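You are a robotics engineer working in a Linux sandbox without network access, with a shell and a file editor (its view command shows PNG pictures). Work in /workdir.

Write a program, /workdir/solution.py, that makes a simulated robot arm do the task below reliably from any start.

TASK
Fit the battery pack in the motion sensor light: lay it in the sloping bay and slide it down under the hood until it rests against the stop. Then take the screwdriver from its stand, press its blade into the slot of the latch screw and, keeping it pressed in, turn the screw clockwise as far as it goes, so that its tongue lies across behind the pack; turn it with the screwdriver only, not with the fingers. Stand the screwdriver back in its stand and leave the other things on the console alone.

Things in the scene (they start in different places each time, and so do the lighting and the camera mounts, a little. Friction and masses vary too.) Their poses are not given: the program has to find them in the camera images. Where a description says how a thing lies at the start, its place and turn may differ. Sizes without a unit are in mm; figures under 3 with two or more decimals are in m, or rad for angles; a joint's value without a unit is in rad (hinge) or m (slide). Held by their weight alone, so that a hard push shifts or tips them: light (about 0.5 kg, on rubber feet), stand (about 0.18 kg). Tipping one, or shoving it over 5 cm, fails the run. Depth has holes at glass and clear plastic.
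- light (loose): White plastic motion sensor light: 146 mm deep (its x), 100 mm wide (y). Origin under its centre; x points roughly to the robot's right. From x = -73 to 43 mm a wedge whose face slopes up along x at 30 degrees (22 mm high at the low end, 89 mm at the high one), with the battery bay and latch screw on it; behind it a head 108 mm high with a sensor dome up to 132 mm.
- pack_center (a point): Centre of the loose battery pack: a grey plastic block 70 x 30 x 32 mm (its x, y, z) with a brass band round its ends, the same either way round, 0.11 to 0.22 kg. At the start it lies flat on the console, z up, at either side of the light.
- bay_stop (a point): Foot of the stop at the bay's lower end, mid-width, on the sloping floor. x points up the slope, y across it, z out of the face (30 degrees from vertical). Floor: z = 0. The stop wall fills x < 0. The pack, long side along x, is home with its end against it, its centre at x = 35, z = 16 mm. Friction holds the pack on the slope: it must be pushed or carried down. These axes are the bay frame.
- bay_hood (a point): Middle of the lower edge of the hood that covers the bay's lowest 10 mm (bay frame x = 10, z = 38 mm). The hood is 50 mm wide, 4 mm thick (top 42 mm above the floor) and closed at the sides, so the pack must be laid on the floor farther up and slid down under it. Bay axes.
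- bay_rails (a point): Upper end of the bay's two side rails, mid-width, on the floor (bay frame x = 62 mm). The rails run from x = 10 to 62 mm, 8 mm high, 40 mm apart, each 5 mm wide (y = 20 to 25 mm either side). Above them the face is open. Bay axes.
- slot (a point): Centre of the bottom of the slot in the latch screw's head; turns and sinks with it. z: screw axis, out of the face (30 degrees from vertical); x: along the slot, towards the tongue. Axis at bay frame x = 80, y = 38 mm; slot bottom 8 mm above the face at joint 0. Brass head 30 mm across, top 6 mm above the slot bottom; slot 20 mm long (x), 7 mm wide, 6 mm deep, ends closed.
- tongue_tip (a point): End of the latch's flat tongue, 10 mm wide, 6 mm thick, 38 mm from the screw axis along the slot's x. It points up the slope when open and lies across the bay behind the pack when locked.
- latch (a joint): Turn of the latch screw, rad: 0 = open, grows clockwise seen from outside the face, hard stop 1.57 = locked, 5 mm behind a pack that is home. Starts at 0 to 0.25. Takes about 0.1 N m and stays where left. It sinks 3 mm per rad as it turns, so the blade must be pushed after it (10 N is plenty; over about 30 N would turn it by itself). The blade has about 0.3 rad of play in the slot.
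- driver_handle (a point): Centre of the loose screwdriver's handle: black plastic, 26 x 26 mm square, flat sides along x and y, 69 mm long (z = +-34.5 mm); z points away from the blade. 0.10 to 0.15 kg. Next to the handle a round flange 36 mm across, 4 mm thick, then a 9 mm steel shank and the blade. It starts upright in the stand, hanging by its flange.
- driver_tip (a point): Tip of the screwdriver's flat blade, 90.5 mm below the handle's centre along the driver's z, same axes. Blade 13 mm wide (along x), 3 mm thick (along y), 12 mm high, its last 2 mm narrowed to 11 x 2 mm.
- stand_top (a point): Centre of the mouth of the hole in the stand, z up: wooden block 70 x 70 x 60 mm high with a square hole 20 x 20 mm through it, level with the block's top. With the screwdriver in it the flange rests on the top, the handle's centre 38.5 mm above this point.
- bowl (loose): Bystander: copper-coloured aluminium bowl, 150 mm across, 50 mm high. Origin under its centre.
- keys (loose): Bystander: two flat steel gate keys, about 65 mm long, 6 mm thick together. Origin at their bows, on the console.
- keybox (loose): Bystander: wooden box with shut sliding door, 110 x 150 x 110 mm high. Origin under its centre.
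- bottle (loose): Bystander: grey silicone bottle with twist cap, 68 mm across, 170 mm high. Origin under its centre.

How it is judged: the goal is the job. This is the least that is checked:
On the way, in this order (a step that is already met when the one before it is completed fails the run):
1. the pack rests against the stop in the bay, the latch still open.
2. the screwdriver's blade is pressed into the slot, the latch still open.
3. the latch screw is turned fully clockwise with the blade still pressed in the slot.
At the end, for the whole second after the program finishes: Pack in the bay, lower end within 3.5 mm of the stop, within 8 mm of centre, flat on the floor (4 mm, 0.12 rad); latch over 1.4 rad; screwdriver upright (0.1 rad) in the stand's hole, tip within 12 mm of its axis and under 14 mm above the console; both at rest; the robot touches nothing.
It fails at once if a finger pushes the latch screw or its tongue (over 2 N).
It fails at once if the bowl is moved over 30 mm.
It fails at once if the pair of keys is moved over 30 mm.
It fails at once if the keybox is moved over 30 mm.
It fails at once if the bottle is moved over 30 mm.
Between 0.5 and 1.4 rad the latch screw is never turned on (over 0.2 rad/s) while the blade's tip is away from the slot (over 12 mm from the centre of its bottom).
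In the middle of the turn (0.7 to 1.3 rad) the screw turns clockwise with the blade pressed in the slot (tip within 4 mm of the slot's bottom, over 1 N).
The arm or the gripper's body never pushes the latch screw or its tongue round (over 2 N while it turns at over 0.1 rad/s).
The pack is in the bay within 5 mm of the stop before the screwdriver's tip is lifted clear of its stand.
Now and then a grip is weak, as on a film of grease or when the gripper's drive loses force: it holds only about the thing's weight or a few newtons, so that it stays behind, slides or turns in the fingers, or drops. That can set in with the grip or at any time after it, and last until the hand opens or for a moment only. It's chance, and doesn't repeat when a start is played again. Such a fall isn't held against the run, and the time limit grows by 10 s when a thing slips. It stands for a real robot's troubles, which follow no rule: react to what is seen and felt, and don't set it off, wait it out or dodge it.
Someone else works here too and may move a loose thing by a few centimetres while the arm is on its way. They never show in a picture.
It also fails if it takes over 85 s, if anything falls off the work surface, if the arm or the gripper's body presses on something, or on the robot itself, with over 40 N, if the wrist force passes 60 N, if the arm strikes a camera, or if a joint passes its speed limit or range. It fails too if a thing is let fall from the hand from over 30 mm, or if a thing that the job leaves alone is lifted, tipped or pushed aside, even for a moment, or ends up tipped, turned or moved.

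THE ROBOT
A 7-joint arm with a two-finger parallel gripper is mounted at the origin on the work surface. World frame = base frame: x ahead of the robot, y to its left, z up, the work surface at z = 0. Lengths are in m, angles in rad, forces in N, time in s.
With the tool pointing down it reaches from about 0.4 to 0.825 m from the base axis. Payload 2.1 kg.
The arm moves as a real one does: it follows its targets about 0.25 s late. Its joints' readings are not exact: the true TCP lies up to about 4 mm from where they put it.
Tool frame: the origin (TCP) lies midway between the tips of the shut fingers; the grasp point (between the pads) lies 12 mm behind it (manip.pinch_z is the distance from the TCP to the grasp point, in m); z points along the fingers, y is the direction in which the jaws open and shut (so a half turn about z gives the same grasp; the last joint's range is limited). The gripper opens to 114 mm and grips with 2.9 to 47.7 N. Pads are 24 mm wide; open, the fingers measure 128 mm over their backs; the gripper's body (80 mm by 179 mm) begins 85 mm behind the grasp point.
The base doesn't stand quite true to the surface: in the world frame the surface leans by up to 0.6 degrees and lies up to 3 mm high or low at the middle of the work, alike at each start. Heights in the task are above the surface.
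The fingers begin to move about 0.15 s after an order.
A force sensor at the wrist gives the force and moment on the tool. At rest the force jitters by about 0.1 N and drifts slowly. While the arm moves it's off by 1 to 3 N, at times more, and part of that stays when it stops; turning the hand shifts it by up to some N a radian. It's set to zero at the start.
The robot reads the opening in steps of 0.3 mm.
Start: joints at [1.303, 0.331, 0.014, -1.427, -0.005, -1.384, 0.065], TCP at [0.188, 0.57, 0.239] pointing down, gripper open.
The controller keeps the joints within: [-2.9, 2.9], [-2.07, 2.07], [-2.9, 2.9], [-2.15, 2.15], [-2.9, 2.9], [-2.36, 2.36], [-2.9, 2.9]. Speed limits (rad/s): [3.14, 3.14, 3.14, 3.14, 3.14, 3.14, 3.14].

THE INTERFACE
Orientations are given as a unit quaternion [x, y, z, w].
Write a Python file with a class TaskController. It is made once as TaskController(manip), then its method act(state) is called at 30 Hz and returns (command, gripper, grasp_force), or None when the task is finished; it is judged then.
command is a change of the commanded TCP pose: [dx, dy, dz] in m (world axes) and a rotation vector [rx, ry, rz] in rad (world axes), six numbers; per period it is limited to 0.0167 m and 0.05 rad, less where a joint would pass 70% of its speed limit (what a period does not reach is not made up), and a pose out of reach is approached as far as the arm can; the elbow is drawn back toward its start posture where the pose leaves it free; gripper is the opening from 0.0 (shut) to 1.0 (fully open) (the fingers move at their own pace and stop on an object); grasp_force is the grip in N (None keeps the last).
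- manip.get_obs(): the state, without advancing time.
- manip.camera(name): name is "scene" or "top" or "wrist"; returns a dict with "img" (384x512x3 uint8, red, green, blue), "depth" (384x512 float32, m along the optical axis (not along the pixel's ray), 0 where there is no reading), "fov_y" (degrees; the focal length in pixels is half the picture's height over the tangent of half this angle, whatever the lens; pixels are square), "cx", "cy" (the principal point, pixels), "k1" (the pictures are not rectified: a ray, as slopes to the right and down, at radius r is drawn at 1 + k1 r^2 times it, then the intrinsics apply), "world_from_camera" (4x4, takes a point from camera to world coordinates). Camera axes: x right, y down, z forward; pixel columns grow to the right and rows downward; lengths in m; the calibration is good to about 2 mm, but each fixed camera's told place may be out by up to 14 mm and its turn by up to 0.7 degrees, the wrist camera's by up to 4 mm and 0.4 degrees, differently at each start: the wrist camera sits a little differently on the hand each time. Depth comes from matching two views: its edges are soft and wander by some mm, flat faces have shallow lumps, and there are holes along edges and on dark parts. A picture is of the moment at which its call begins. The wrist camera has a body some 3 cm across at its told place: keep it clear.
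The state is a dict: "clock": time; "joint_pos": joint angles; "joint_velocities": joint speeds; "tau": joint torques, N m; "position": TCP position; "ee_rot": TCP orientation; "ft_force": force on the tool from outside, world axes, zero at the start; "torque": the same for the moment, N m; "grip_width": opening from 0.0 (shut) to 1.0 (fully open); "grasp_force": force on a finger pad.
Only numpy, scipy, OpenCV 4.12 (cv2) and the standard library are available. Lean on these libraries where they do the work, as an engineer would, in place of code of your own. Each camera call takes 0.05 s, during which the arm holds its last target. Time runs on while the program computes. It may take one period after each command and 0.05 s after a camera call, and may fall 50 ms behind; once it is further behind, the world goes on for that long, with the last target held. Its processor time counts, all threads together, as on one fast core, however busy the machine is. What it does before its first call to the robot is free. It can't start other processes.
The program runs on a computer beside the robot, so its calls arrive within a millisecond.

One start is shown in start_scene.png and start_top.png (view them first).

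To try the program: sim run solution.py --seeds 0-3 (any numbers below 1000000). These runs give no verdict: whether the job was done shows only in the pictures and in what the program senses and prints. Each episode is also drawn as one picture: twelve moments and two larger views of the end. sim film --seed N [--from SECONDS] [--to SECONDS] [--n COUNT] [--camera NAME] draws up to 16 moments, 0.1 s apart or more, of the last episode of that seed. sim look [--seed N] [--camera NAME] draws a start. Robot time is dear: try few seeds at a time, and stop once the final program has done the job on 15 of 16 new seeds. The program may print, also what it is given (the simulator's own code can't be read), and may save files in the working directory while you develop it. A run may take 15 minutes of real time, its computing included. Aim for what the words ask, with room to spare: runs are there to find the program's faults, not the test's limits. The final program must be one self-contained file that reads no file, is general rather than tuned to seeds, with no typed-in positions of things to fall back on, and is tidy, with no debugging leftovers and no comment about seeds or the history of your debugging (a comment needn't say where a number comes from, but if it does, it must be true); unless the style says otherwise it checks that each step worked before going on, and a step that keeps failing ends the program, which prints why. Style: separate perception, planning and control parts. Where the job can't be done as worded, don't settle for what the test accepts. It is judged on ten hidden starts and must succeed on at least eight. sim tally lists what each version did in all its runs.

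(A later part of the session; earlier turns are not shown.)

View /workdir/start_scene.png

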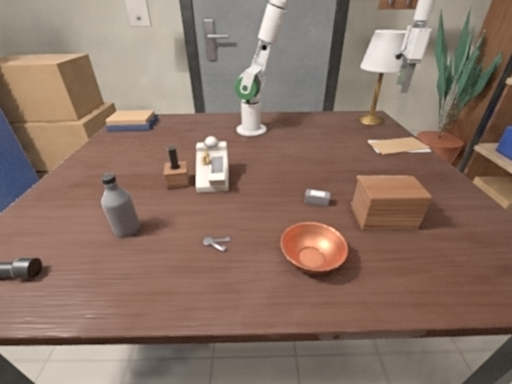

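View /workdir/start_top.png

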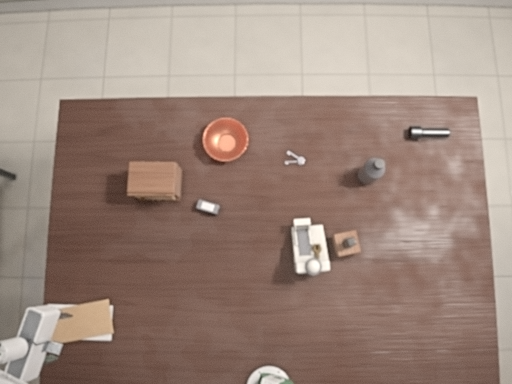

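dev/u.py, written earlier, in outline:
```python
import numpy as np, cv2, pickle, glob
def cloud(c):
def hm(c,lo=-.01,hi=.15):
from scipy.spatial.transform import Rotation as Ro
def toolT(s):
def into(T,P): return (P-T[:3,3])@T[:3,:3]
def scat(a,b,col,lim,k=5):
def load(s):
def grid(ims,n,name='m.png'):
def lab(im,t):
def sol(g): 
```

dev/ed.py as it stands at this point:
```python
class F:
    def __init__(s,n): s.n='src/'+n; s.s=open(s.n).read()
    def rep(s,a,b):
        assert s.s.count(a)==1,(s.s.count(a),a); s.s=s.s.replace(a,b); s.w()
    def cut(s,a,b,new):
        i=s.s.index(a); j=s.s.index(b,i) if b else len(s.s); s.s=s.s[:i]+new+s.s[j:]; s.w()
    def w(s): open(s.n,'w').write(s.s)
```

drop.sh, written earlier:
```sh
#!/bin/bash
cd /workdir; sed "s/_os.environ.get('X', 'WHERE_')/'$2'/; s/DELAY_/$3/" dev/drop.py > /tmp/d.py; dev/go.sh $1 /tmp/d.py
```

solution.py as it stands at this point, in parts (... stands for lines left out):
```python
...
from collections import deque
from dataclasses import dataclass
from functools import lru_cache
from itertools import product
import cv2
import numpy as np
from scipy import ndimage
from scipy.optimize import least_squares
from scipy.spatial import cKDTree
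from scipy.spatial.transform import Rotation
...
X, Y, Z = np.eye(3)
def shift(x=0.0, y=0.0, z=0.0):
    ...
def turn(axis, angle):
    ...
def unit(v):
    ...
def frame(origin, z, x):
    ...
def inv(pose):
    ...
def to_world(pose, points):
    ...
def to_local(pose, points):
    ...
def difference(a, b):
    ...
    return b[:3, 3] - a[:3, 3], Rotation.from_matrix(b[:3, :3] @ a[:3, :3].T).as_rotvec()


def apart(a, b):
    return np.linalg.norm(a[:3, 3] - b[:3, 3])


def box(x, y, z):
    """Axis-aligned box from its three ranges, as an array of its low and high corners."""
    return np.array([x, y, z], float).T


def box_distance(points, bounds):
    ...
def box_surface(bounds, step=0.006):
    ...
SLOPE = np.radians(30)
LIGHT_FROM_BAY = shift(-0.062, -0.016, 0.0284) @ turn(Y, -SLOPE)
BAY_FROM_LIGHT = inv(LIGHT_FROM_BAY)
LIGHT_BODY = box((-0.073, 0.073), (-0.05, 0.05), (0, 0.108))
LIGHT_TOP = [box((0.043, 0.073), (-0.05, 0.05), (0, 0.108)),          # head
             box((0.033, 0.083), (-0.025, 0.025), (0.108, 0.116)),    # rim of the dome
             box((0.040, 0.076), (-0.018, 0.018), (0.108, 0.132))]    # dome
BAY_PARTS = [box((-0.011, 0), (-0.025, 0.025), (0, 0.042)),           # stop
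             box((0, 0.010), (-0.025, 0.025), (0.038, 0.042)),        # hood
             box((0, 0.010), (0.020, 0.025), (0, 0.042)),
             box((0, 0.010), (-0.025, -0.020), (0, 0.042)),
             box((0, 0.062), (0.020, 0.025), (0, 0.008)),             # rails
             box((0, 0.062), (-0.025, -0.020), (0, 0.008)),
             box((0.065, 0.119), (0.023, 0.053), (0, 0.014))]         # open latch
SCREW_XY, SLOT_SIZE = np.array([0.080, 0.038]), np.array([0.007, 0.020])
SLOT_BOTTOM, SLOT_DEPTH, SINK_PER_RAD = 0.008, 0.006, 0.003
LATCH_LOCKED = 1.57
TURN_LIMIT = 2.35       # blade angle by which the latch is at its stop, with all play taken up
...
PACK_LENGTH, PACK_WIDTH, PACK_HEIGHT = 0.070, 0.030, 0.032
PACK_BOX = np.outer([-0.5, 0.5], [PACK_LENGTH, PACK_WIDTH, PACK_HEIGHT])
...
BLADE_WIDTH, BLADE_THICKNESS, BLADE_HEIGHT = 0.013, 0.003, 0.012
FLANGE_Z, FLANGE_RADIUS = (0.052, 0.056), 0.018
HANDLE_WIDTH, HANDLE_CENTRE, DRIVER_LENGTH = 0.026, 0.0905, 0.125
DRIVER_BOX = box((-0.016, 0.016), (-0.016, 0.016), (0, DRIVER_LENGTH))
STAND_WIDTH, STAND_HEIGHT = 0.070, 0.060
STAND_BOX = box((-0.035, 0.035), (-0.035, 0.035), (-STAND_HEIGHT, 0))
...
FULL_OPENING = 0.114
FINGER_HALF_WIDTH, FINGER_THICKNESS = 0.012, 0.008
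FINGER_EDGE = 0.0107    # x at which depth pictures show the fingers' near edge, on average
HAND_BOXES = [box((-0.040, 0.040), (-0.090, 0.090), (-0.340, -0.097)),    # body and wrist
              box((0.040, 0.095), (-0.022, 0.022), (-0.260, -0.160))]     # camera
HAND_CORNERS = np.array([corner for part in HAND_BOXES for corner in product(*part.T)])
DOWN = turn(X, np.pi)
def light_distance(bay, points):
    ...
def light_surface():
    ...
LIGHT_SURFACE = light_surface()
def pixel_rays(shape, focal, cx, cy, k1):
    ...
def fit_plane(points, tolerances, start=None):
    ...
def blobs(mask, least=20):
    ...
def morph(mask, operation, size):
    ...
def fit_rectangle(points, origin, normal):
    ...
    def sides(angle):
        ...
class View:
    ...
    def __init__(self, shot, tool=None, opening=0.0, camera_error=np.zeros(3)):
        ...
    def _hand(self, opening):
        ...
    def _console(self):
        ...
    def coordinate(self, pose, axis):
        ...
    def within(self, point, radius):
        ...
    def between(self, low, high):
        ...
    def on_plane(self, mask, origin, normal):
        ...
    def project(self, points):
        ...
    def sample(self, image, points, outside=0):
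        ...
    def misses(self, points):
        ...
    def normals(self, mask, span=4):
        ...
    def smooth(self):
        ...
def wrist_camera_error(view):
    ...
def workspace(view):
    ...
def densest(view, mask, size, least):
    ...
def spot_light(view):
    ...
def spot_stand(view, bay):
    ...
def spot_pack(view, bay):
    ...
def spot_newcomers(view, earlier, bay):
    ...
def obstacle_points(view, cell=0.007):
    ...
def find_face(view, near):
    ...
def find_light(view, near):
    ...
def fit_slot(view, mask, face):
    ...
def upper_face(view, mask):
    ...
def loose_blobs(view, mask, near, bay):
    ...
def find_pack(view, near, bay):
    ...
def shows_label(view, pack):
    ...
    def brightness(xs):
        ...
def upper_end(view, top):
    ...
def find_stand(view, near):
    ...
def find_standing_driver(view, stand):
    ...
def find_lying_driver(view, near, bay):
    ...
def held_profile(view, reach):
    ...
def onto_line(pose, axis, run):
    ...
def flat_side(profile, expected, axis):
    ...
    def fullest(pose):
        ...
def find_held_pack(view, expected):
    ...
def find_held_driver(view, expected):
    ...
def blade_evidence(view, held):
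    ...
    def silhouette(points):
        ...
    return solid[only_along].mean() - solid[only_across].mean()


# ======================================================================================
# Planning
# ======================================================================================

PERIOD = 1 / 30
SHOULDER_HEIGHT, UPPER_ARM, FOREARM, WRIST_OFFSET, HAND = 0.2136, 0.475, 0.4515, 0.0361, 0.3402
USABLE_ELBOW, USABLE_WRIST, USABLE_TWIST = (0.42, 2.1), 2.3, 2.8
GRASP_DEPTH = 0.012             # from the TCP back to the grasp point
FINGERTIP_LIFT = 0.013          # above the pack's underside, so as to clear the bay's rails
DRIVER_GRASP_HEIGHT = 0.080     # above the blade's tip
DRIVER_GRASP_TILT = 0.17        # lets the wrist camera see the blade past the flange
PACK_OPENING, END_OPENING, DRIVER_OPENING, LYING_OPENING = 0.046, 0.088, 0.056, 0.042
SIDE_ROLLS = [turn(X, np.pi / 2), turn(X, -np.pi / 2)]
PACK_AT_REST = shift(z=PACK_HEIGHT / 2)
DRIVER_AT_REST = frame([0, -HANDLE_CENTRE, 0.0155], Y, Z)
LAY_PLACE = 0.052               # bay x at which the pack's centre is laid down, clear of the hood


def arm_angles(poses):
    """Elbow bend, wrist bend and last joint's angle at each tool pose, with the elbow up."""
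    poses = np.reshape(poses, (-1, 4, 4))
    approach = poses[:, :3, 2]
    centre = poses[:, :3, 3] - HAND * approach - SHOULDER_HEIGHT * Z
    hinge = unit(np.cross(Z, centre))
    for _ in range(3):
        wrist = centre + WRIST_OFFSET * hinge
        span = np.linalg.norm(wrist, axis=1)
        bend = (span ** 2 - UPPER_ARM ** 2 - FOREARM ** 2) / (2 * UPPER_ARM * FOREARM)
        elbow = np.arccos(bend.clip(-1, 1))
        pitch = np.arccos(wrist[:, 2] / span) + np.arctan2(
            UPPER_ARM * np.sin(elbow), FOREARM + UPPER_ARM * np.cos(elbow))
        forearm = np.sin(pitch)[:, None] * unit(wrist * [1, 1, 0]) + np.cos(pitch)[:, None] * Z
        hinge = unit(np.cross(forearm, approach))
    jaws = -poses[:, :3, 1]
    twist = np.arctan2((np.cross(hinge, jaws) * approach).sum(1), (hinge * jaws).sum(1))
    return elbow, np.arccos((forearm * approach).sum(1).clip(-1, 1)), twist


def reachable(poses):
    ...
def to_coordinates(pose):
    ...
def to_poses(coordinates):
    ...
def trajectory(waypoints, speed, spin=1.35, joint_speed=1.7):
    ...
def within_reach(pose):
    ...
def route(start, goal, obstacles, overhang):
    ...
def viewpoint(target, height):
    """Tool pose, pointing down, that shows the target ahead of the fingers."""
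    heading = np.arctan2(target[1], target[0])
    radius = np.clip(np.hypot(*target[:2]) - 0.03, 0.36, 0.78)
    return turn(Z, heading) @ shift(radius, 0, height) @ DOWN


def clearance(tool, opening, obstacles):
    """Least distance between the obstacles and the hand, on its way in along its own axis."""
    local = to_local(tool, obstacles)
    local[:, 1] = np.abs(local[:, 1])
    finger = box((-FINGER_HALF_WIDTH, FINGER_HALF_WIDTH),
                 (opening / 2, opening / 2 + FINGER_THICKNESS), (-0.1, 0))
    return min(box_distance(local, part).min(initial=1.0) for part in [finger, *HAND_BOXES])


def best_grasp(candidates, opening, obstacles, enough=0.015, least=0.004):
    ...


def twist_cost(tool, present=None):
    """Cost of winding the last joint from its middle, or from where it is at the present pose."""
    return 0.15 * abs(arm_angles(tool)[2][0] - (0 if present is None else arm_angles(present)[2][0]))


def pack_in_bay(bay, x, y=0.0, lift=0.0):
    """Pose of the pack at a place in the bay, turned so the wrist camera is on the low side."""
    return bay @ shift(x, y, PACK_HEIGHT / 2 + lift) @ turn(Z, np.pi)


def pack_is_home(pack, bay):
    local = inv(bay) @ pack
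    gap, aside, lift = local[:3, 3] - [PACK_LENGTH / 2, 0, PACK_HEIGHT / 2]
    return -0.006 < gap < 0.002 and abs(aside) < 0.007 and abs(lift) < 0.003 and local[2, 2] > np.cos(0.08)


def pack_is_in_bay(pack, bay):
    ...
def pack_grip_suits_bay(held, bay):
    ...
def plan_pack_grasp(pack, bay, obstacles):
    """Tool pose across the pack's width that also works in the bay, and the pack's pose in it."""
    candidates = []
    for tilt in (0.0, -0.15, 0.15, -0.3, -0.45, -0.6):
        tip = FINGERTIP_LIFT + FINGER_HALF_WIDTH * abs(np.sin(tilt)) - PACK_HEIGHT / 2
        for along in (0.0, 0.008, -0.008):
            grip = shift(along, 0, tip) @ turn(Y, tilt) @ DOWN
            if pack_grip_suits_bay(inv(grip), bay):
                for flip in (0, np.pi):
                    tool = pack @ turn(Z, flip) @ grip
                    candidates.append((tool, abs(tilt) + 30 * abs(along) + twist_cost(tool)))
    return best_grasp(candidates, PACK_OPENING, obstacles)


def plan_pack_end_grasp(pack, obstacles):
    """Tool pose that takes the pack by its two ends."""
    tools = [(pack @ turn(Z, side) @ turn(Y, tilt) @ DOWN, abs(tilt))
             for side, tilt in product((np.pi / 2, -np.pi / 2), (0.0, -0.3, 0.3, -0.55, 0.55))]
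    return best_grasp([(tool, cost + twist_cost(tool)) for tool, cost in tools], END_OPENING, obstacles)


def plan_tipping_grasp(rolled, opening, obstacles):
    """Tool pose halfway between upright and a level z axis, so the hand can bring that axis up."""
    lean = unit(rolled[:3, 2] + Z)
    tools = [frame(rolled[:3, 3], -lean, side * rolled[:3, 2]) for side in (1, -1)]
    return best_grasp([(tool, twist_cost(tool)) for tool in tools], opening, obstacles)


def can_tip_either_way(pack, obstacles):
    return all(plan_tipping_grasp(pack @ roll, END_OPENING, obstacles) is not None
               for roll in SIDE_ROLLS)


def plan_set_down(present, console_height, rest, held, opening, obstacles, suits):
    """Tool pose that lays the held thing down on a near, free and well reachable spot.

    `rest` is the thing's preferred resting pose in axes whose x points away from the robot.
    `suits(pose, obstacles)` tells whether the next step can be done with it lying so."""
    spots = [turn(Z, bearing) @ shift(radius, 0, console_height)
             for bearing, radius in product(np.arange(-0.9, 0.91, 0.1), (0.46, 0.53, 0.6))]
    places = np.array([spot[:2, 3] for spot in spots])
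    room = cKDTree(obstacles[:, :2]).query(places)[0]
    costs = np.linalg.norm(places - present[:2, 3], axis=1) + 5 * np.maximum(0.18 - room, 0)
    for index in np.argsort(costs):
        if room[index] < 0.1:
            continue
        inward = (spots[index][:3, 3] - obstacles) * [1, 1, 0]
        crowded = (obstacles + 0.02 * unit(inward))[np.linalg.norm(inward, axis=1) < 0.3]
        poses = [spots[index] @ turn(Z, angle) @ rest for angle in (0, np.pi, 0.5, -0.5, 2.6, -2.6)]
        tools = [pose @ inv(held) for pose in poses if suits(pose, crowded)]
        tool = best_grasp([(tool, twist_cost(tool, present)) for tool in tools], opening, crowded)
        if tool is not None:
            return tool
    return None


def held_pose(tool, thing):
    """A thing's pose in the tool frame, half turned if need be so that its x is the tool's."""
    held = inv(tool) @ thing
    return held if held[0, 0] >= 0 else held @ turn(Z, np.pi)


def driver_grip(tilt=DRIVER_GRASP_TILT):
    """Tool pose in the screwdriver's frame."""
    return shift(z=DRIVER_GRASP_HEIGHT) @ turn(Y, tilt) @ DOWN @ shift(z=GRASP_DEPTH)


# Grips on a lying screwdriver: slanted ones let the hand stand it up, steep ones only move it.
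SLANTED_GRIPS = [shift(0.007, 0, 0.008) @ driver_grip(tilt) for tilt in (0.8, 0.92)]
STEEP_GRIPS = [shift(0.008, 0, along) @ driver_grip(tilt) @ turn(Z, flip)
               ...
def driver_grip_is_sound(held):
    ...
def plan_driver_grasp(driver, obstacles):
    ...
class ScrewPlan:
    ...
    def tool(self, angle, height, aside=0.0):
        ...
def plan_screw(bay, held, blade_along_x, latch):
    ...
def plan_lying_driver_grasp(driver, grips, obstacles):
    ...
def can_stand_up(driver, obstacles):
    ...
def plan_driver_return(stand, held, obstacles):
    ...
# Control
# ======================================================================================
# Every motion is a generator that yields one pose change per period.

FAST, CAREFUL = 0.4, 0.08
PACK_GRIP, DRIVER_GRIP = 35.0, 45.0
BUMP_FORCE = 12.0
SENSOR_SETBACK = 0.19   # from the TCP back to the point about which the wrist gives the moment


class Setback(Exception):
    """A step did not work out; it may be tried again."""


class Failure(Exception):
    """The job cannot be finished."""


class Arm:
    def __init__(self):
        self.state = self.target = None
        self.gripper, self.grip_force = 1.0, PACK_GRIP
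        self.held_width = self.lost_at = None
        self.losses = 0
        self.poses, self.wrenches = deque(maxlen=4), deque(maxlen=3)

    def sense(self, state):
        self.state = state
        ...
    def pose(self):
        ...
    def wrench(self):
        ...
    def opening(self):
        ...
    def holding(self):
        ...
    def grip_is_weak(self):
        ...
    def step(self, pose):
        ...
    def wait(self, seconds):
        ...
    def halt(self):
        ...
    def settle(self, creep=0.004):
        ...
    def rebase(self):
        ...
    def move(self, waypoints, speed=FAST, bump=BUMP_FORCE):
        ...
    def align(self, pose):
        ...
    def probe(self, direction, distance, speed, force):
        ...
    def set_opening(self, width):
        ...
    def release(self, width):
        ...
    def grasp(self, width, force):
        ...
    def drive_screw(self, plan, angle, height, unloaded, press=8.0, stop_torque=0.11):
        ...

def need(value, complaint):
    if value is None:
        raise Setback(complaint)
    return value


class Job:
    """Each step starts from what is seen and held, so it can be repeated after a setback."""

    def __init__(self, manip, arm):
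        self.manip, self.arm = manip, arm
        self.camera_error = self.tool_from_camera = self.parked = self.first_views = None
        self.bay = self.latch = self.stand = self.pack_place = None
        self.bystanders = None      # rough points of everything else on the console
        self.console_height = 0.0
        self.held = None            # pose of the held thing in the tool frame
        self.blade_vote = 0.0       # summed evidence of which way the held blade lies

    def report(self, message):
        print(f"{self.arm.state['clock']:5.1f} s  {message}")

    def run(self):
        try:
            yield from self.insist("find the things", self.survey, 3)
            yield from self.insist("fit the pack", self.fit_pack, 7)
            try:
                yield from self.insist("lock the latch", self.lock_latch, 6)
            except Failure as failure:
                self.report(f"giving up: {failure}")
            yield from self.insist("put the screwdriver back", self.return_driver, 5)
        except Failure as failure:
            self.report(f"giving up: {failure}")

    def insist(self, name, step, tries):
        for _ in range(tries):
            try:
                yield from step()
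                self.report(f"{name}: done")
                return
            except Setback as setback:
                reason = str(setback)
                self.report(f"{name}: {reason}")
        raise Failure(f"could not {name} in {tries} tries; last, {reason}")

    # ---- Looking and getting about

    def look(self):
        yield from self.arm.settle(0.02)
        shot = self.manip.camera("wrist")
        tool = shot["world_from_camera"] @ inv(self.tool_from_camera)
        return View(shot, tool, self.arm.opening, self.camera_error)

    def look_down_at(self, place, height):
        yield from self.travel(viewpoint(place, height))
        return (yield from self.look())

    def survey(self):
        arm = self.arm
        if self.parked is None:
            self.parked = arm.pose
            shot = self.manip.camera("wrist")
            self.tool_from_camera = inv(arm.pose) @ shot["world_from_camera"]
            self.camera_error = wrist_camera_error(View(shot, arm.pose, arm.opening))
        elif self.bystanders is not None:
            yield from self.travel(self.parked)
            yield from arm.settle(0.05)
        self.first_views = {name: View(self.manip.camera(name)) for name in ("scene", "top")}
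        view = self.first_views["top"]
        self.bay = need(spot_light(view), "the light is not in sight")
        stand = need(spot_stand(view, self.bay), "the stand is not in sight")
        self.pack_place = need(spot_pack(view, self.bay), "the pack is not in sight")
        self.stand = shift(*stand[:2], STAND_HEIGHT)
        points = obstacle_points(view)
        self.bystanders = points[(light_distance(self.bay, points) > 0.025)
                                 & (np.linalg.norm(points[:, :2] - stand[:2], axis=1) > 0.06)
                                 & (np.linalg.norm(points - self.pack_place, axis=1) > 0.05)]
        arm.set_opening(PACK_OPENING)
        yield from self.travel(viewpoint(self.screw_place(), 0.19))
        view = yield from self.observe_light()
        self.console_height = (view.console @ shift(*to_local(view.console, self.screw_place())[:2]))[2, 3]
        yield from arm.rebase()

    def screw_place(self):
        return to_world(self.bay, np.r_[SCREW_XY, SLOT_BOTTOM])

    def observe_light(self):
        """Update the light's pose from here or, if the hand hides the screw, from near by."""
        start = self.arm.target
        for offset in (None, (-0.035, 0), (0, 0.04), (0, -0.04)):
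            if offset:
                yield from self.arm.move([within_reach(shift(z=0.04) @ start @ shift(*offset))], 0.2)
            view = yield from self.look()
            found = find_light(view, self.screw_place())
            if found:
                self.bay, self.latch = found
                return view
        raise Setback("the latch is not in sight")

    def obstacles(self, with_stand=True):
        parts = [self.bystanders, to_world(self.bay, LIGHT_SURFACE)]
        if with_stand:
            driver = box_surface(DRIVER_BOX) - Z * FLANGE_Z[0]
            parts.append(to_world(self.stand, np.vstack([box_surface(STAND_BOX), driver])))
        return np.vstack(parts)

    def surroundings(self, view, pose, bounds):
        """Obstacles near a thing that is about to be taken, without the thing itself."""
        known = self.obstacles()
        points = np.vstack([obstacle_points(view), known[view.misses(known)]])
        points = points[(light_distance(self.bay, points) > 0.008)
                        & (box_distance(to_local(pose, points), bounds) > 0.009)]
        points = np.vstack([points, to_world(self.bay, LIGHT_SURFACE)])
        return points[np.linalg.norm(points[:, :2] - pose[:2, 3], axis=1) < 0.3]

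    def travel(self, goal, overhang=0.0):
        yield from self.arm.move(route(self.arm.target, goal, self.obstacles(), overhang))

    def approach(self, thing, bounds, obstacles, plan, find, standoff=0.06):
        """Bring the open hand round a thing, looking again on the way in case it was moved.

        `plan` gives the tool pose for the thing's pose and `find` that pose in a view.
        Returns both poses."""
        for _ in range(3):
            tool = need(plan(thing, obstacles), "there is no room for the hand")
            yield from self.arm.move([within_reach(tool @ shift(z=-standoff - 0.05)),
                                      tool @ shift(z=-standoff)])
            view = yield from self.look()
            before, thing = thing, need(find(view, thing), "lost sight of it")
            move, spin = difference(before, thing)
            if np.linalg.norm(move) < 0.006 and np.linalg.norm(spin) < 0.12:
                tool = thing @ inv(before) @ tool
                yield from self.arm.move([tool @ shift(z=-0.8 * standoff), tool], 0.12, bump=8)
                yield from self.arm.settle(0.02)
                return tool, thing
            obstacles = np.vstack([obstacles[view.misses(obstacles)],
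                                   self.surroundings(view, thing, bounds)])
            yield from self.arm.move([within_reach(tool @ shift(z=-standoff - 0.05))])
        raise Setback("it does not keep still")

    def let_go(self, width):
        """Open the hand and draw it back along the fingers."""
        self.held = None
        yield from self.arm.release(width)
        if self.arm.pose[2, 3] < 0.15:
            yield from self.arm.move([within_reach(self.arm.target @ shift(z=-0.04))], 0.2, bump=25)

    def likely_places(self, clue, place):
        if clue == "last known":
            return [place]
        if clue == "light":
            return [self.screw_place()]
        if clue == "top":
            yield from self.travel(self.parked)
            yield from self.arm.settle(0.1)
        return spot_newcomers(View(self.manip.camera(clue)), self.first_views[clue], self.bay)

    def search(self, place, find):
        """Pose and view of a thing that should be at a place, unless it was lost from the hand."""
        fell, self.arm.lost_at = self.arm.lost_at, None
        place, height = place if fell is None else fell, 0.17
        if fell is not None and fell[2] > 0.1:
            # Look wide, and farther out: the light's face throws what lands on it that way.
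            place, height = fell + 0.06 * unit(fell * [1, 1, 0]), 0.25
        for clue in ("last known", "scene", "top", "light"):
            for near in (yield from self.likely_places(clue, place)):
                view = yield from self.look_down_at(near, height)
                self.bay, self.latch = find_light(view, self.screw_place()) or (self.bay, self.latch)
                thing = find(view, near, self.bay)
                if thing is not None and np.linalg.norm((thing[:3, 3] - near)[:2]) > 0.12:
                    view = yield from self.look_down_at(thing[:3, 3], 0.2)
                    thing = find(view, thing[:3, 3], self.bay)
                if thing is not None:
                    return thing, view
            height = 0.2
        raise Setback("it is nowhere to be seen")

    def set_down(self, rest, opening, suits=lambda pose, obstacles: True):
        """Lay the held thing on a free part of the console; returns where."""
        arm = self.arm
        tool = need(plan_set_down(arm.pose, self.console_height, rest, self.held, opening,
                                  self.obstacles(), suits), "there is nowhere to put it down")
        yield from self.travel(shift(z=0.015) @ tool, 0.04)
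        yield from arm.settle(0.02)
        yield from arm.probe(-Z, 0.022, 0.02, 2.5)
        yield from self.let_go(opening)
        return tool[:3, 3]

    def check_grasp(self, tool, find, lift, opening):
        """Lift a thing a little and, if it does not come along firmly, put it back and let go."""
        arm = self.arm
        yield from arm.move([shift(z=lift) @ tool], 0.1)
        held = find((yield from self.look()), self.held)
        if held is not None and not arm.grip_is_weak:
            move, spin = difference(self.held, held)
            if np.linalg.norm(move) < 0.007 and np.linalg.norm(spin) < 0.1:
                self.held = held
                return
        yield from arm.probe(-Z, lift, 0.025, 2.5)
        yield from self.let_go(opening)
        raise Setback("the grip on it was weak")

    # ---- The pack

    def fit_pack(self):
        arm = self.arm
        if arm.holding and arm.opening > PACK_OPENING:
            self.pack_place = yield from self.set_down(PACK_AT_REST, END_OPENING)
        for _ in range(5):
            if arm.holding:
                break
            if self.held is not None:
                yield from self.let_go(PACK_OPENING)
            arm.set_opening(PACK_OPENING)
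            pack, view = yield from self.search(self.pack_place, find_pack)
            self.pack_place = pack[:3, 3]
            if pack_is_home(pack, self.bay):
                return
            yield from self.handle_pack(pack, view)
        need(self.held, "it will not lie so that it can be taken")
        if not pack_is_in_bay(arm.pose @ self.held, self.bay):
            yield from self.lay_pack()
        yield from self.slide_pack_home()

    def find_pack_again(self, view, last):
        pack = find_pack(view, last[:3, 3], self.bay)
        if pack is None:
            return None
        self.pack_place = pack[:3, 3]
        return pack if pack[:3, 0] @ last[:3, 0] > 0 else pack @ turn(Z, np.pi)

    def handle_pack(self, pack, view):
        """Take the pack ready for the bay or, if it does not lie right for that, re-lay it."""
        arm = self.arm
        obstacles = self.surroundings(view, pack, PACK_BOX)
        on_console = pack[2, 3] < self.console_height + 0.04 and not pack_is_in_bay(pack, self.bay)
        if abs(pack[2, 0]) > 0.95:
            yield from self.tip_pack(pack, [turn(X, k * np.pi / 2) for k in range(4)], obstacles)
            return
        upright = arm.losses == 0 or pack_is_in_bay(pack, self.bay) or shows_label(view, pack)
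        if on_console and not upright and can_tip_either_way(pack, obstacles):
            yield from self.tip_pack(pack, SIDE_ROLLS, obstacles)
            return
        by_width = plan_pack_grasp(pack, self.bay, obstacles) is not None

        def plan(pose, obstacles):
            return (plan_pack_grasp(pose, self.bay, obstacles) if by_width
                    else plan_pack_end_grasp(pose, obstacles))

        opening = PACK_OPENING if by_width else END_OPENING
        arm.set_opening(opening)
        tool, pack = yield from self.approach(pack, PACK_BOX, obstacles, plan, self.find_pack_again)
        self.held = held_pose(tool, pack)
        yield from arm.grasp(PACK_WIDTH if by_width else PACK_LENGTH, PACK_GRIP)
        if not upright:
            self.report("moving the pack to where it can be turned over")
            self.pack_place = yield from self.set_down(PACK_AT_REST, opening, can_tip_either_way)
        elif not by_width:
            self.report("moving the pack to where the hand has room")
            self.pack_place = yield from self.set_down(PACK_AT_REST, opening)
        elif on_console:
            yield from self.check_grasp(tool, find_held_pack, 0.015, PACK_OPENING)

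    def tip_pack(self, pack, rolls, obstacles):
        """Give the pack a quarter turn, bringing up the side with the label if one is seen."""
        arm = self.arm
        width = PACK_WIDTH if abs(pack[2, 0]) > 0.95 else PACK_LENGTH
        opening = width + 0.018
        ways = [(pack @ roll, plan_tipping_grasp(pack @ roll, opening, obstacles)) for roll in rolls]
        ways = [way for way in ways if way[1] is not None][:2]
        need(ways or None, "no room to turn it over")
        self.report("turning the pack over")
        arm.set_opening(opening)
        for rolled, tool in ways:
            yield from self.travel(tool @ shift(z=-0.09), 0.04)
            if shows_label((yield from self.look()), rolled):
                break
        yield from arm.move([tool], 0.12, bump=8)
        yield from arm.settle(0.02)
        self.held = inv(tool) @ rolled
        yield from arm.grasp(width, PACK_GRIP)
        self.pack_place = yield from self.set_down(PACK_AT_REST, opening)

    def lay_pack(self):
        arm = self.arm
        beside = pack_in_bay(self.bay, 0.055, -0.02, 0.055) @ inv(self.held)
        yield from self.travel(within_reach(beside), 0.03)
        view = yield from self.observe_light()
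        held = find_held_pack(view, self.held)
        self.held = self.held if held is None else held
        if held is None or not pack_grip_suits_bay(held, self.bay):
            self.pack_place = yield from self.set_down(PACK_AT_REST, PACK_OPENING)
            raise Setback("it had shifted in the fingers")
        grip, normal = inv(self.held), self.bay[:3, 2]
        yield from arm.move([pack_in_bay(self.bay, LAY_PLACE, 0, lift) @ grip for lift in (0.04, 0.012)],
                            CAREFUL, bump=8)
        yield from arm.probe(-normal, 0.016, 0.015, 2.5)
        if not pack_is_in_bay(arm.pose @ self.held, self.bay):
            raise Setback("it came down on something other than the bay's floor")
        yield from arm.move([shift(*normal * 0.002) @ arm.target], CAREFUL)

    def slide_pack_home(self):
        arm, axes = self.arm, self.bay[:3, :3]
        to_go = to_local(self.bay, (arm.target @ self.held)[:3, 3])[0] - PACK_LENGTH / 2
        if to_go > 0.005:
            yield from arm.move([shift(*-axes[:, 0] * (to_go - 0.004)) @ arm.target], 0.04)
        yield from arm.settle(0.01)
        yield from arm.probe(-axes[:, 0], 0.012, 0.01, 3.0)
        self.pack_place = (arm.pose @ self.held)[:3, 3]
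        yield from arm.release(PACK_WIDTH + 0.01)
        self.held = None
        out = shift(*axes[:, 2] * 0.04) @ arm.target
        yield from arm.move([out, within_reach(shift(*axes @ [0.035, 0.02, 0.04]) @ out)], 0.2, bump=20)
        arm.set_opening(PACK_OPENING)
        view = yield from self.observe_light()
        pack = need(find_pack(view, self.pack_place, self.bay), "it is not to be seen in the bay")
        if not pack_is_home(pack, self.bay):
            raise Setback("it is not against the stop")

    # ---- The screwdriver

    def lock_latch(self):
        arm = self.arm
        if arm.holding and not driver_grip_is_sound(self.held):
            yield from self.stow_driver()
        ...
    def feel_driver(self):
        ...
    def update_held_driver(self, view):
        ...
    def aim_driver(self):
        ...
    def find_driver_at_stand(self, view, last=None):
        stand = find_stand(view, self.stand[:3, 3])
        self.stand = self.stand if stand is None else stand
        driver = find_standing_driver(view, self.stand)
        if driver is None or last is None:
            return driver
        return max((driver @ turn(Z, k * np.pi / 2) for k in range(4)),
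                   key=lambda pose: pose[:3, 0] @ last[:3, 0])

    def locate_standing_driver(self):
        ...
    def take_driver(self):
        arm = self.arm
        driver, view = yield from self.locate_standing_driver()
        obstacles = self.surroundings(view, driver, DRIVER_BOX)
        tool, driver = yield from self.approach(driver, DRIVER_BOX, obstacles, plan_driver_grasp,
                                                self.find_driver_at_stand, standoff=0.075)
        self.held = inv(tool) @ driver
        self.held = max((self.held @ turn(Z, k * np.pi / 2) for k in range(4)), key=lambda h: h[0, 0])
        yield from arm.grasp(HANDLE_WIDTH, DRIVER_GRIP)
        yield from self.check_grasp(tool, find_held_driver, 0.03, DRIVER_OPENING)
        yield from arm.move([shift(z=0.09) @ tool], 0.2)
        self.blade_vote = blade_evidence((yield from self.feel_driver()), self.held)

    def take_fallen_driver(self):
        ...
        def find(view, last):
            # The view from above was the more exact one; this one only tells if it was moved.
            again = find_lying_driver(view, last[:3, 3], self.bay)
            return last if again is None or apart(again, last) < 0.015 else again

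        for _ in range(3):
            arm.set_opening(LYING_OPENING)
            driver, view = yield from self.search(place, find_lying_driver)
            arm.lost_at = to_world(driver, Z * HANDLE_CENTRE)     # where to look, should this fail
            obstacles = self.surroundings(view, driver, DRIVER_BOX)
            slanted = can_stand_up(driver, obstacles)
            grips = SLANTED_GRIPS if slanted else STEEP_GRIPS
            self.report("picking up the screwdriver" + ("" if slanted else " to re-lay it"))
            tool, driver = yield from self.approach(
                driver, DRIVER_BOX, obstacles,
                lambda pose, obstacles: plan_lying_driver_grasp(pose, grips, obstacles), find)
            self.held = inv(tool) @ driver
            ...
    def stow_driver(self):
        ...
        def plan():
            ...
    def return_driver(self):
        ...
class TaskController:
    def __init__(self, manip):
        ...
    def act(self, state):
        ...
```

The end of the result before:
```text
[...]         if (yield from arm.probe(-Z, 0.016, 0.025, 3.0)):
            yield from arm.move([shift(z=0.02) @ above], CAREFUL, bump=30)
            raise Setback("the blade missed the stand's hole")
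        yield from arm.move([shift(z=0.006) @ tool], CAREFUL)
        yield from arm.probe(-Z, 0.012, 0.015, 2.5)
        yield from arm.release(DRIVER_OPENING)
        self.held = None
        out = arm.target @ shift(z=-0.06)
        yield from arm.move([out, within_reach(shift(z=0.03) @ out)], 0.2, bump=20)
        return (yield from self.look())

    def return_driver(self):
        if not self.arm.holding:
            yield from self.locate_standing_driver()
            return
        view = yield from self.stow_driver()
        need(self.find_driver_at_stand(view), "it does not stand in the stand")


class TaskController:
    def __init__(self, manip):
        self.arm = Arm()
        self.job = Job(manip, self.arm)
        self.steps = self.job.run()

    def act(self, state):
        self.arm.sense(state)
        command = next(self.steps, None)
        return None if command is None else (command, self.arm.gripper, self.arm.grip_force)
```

```bash
cd /workdir; cat > dev/t9.py <<'E'
from u import *
sol(globals())
for f in sorted(glob.glob('data/start*')):
    d=pickle.load(open(f,'rb'));v=View(d['top']);b=spot_light(v);s=spot_stand(v,b);k=spot_pack(v,b);o=obstacle_points(v)
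    o=o[(light_distance(b,o)>.03)&(np.linalg.norm(o-k,axis=1)>.05)]
    c1=min(clearance(pack_in_bay(b,x,y,z)@turn(Y,t)@DOWN,.04,o) for x,y,z in((.035,0,0),(.055,-.02,.055),(.07,.02,.08)) for t in(0,.15))
    r=[]
    for bl in(0,1):
        pl=plan_screw(b,inv(driver_grip()),bl,0.0);r+=[round(np.degrees(pl.lean),1).item(),round(1000*min(clearance(pl.tool(a,.005),.03,o) for a in np.linspace(0,2.35,12)))]
    print(round(c1*1000),r,end=' | ')
print()
S,P=load(20);ims=[]
for i in (8,9):
    p=P[i];v=V(p);j=p[3];J=Job(None,None);J.__dict__.update(j);k=find_pack(v,J.screw_place(),j['bay']);print(inv(j['bay'])@k)
    o=J.surroundings(v,k,PACK_BOX)
    for up in(0,.006):
      for al in(-.016,0,.016): print(up,al,[[round(1000*clearance(k@turn(Z,fl)@shift(al*np.cos(fl),0,-.003+up)@turn(Y,t)@DOWN,.042,o)) if reachable(k@turn(Z,fl)@turn(Y,t)@DOWN) else None for t in(-.5,0,.5)] for fl in(0,np.pi)])
    ims.append(cv2.resize(v.image[80:330,150:400,::-1],(750,750)))
grid(ims,2)
E
python3 dev/t9.py
```

View /workdir/m.png

```text
77 [0.0, 147, 0.0, 147] | 66 [0.0, 113, 0.0, 113] | 45 [0.0, 124, 0.0, 124] | 62 [0.0, 109, 0.0, 109] | 66 [0.0, 114, 0.0, 113] | 126 [0.0, 162, 0.0, 159] | 66 [0.0, 131, 0.0, 132] | 65 [2.5, 116, 2.5, 115] | 95 [0.0, 153, 0.0, 153] | 60 [0.0, 112, 0.0, 112] | 107 [0.0, 183, 0.0, 183] | 64 [0.0, 108, 0.0, 108] | 60 [0.0, 112, 0.0, 112] | 61 [5.0, 110, 5.0, 110] | 65 [0.0, 113, 0.0, 113] | 114 [0.0, 110, 0.0, 110] | 65 [0.0, 111, 0.0, 111] | 133 [0.0, 97, 0.0, 96] | 67 [0.0, 116, 0.0, 116] | 99 [0.0, 101, 0.0, 101] | 100 [0.0, 98, 0.0, 99] | 63 [0.0, 136, 0.0, 136] | 84 [0.0, 161, 0.0, 161] | 68 [2.5, 117, 2.5, 117] | 
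[[ 0.9983 -0.0544  0.0211  0.0433]
 [ 0.0581  0.9615 -0.2686  0.0016]
 [-0.0057  0.2694  0.963   0.0174]
 [ 0.      0.      0.      1.    ]]
0 -0.016 [[None, None, None], [-2, -1, -4]]
0 0 [[None, None, None], [-3, -1, -2]]
0 0.016 [[None, None, None], [-1, 0, -3]]
0.006 -0.016 [[None, None, None], [0, 4, -3]]
0.006 0 [[None, None, None], [0, 5, 0]]
0.006 0.016 [[None, None, None], [3, 4, 0]]
[[ 0.9969 -0.0706  0.0343  0.0437]
 [ 0.0772  0.9622 -0.2612  0.0021]
 [-0.0146  0.2631  0.9647  0.0176]
 [ 0.      0.      0.      1.    ]]
0 -0.016 [[None, None, None], [-3, -1, -4]]
0 0 [[None, None, None], [-2, -1, -2]]
0 0.016 [[None, None, None], [0, 0, -3]]
0.006 -0.016 [[None, None, None], [0, 4, -4]]
0.006 0 [[None, None, None], [1, 5, 1]]
0.006 0.016 [[None, None, None], [4, 5, 0]]
```

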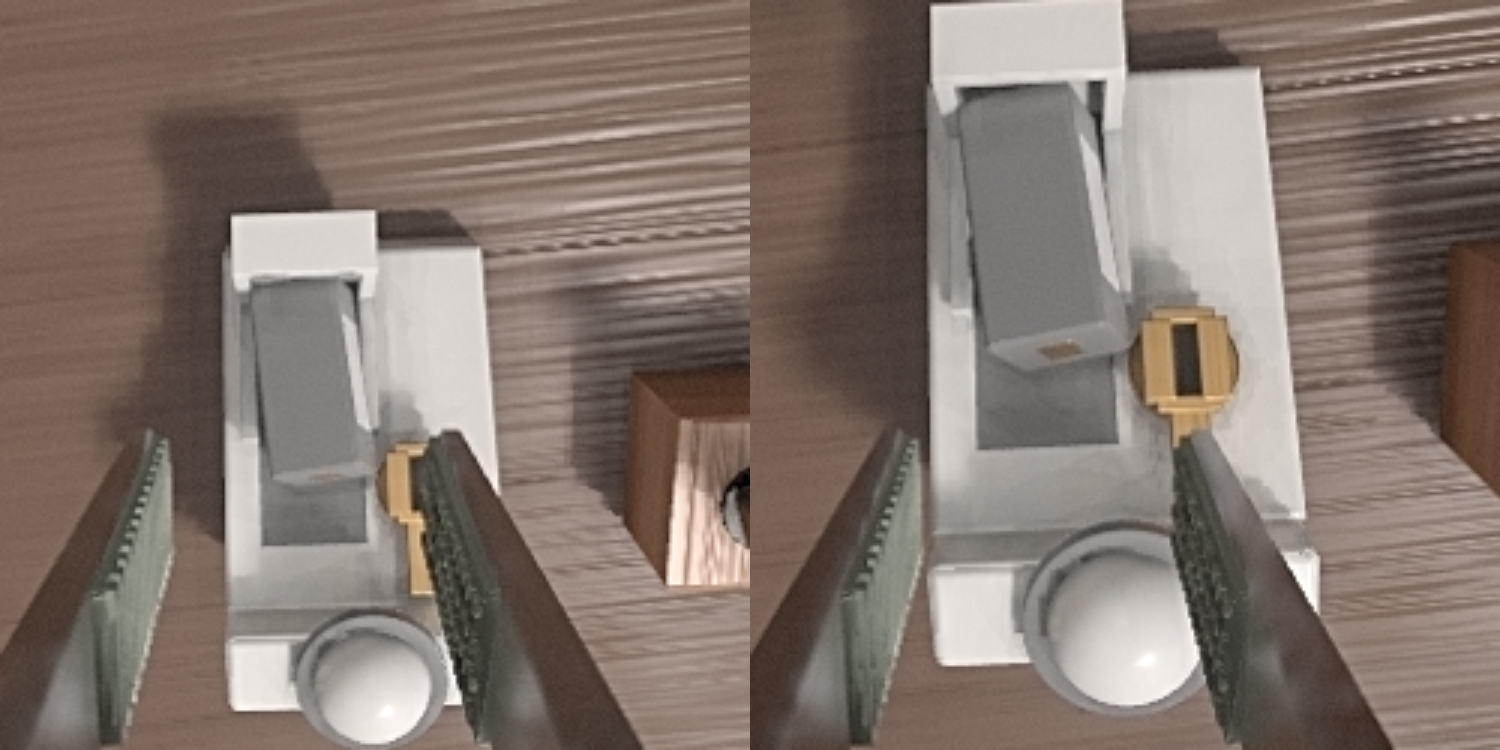

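```bash
cd /workdir; python3 - <<'E'
import sys,re;sys.path.insert(0,'dev')
from ed import F
f=F('d_plan.py')
f.cut("PERIOD = 1 / 30","def arm_angles",'''PERIOD = 1 / 30

# The arm: link lengths fitted to its joint and TCP readings, and the joint ranges to plan in.
SHOULDER_HEIGHT, UPPER_ARM, FOREARM, WRIST_OFFSET, HAND = 0.2136, 0.475, 0.4515, 0.0361, 0.3402
USABLE_ELBOW, USABLE_WRIST, USABLE_TWIST = (0.42, 2.1), 2.3, 2.8

PACK_OPENING, END_OPENING, DRIVER_OPENING, LYING_OPENING = 0.046, 0.088, 0.056, 0.042
GRASP_DEPTH = 0.012             # from the TCP back to the grasp point
FINGERTIP_LIFT = 0.013          # above the pack's underside, so as to clear the bay's rails
LAY_PLACE = 0.052               # bay x at which the pack's centre is laid down, clear of the hood
DRIVER_GRASP_HEIGHT = 0.080     # above the blade's tip
DRIVER_GRASP_TILT = 0.17        # lets the wrist camera see the blade past the flange
SIDE_ROLLS = [turn(X, np.pi / 2), turn(X, -np.pi / 2)]
PACK_AT_REST = shift(z=PACK_HEIGHT / 2)
DRIVER_AT_REST = frame([0, -HANDLE_CENTRE, 0.0155], Y, Z)


# ---- Reach and paths -------------------------------------------------------------------


''')
f.rep("def clearance(","# ---- Choosing grasps -------------------------------------------------------------------\n\n\ndef clearance(")
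i=f.s.index("def plan_set_down");j=f.s.index("def held_pose");blk=f.s[i:j];f.s=f.s[:i]+f.s[j:];f.w()
f.rep("def pack_in_bay(",blk+"# ---- The pack --------------------------------------------------------------------------\n\n\ndef pack_in_bay(")
f.cut("def held_pose","def driver_grip(","# ---- The screwdriver -------------------------------------------------------------------\n\n\n")
f.rep("also works in the bay, and the pack's pose in it.","also works in the bay.")
f.rep("def plan_tipping_grasp",'''def plan_shallow_pack_grasp(pack, obstacles):
    """Tool pose that pinches only the top of a pack that is hemmed in."""
    tools = [(pack @ turn(Z, flip) @ shift(along, 0, 0.005) @ turn(Y, tilt) @ DOWN,
              abs(tilt) + 30 * abs(along))
             for flip, along, tilt in product((0, np.pi), (0, -0.015, 0.015), (0, -0.3, 0.3, -0.6, 0.6))]
    return best_grasp([(tool, cost + twist_cost(tool)) for tool, cost in tools], PACK_OPENING, obstacles)


def plan_tipping_grasp''')
f.rep('''    return -0.006 < gap < 0.002 and abs(aside) < 0.007 and abs(lift) < 0.003 and local[2, 2] > np.cos(0.08)''','''    return (-0.006 < gap < 0.002 and abs(aside) < 0.007 and abs(lift) < 0.003
            and local[2, 2] > np.cos(0.08))''')
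f=F('a_head.py')
f.rep("def box(x, y, z):",'''def turned_like(pose, like, ways):
    """Of a symmetric thing's equal poses about its z, the one whose x is nearest to another's."""
    return max((pose @ turn(Z, 2 * np.pi * k / ways) for k in range(ways)),
               key=lambda option: option[:3, 0] @ like[:3, 0])


def box(x, y, z):''')
f=F('f_job.py')
f.rep("self.console_height = (view.console @ shift(*to_local(view.console, self.screw_place())[:2]))[2, 3]","self.console_height = self.bay[2, 3] - LIGHT_FROM_BAY[2, 3]")
f.rep("        view = yield from self.observe_light()\n        self.console_height","        yield from self.observe_light()\n        self.console_height")
f.cut("        for _ in range(5):\n            if arm.holding","        if not pack_is_in_bay(arm.pose @ self.held, self.bay):\n            yield from self.lay_pack()",'''        for _ in range(5):
            if arm.holding:
                break
            if self.held is not None:
                yield from self.let_go(PACK_OPENING)
            arm.set_opening(PACK_OPENING)
            pack, view = yield from self.search(self.pack_place, find_pack)
            self.pack_place = pack[:3, 3]
            # It starts the right way up; only a fall can change that.
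            upright = arm.losses == 0 or shows_label(view, pack)
            if upright and pack_is_home(pack, self.bay):
                return
            yield from self.handle_pack(pack, upright, self.surroundings(view, pack, PACK_BOX))
        if not arm.holding:
            raise Setback("it will not lie so that it can be taken")
''')
f.rep("return pack if pack[:3, 0] @ last[:3, 0] > 0 else pack @ turn(Z, np.pi)","return turned_like(pack, last, 2)")
f.cut("    def handle_pack","    def tip_pack",'''    def handle_pack(self, pack, upright, obstacles):
        """Take the pack ready for the bay or, if it does not lie right for that, re-lay it."""
        arm, bay = self.arm, self.bay
        on_console = pack[2, 3] < self.console_height + 0.04
        if abs(pack[2, 0]) > 0.95:
            yield from self.tip_pack(pack, [turn(X, k * np.pi / 2) for k in range(4)], obstacles)
            return
        if on_console and not upright and can_tip_either_way(pack, obstacles):
            yield from self.tip_pack(pack, SIDE_ROLLS, obstacles)
            return

        def for_bay(pose, obstacles):
            return plan_pack_grasp(pose, bay, obstacles)

        ways = [(for_bay, PACK_WIDTH, PACK_OPENING), (plan_pack_end_grasp, PACK_LENGTH, END_OPENING),
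                (plan_shallow_pack_grasp, PACK_WIDTH, PACK_OPENING)]
        plan, width, opening = need(next((way for way in ways if way[0](pack, obstacles) is not None), None),
                                    "there is no room for the hand")
        arm.set_opening(opening)
        tool, pack = yield from self.approach(pack, PACK_BOX, obstacles, plan, self.find_pack_again)
        self.held = inv(tool) @ turned_like(pack, tool, 2)
        yield from arm.grasp(width, PACK_GRIP)
        if upright and plan is for_bay:
            if on_console:
                yield from self.check_grasp(tool, find_held_pack, 0.015, PACK_OPENING)
            return
        self.report("moving the pack to where the hand has room")
        if not on_console:
            out_of_hood = np.clip(LAY_PLACE - to_local(bay, pack[:3, 3])[0], 0, 0.017)
            yield from arm.move([shift(*bay[:3, 0] * out_of_hood) @ arm.target], 0.04)
        self.pack_place = yield from self.set_down(PACK_AT_REST, opening,
                                                   anywhere if upright else can_tip_either_way)

''')
f.rep("suits=lambda pose, obstacles: True","suits=anywhere")
f.rep("class Job:",'''def anywhere(pose, obstacles):
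    return True


class Job:''')
f.rep('''        if driver is None or last is None:
            return driver
        return max((driver @ turn(Z, k * np.pi / 2) for k in range(4)),
                   key=lambda pose: pose[:3, 0] @ last[:3, 0])''','''        return driver if driver is None or last is None else turned_like(driver, last, 4)''')
f.rep('''        self.held = inv(tool) @ driver
        self.held = max((self.held @ turn(Z, k * np.pi / 2) for k in range(4)), key=lambda h: h[0, 0])''','''        self.held = inv(tool) @ turned_like(driver, tool, 4)''')
f.rep('''        need(ways or None, "no room to turn it over")''','''        if not ways:
            raise Setback("there is no room to turn it over")''')
f.rep("        self.camera_error = self.tool_from_camera = self.parked = self.first_views = None\n","        self.camera_error = self.tool_from_camera = None\n        self.parked = None          # a tool pose that leaves the fixed cameras' view free\n        self.first_views = None     # what those cameras saw at the start\n")
for a,b in (("    # ---- Looking and getting about","    # ---- Looking and getting about "+"-"*51),("    # ---- The pack\n","    # ---- The pack "+"-"*68+"\n"),("    # ---- The screwdriver\n","    # ---- The screwdriver "+"-"*61+"\n")): f.rep(a,b)
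f=F('e_ctrl.py')
f.rep("class Arm:\n",'class Arm:\n    """Keeps the commanded pose and turns paths, guarded moves and grips into commands."""\n\n')
f.rep("        self.held_width = self.lost_at = None\n        self.losses = 0","        self.held_width = None      # opening at which the held thing was gripped\n        self.lost_at = None         # where the hand was when a thing last slipped out\n        self.losses = 0")
f.rep("# from the TCP back to the point about which the wrist gives the moment","# from the TCP back to the point the moment is given about, roughly")
E
dev/drop.sh 20 lay_pack 2.6; awk 'length>108{print FILENAME":"FNR": "length}' solution.py; wc -l solution.py; python3 - <<'E'
import ast,re
s=open('/workdir/solution.py').read()
for n in ast.walk(ast.parse(s)):
    names=[n.name] if isinstance(n,(ast.FunctionDef,ast.ClassDef)) else [n.id] if isinstance(n,ast.Name) and isinstance(n.ctx,ast.Store) else []
    for k in names:
        if len(re.findall(r'\b'+k+r'\b',s))<2: print('unused',k)
E
```

```text
seed 20: ran (67.91 s, 0.06 s of it while the program computed)
  peaks (forces smoothed over 0.04 s; joint_speed as a share of its limit): {'wrist_N': 9.91, 'joint_speed': 0.62}; upsets: ['pack was moved 26 mm at 1.0 s']
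  printed:
      3.2 s  find the things: done
     11.6 s  fit the pack: it slipped out of the fingers
     16.4 s  moving the pack to where the hand has room
     21.8 s  turning the pack over
     42.9 s  fit the pack: done
     59.0 s  the latch is seen at 1.57 rad
     59.0 s  lock the latch: done
     66.6 s  put the screwdriver back: done
seed 20 drawn, picture: /workdir/pics/film_62_20.png
1 run
solution.py:1406: 109
1657 solution.py
unused TaskController
unused act
```

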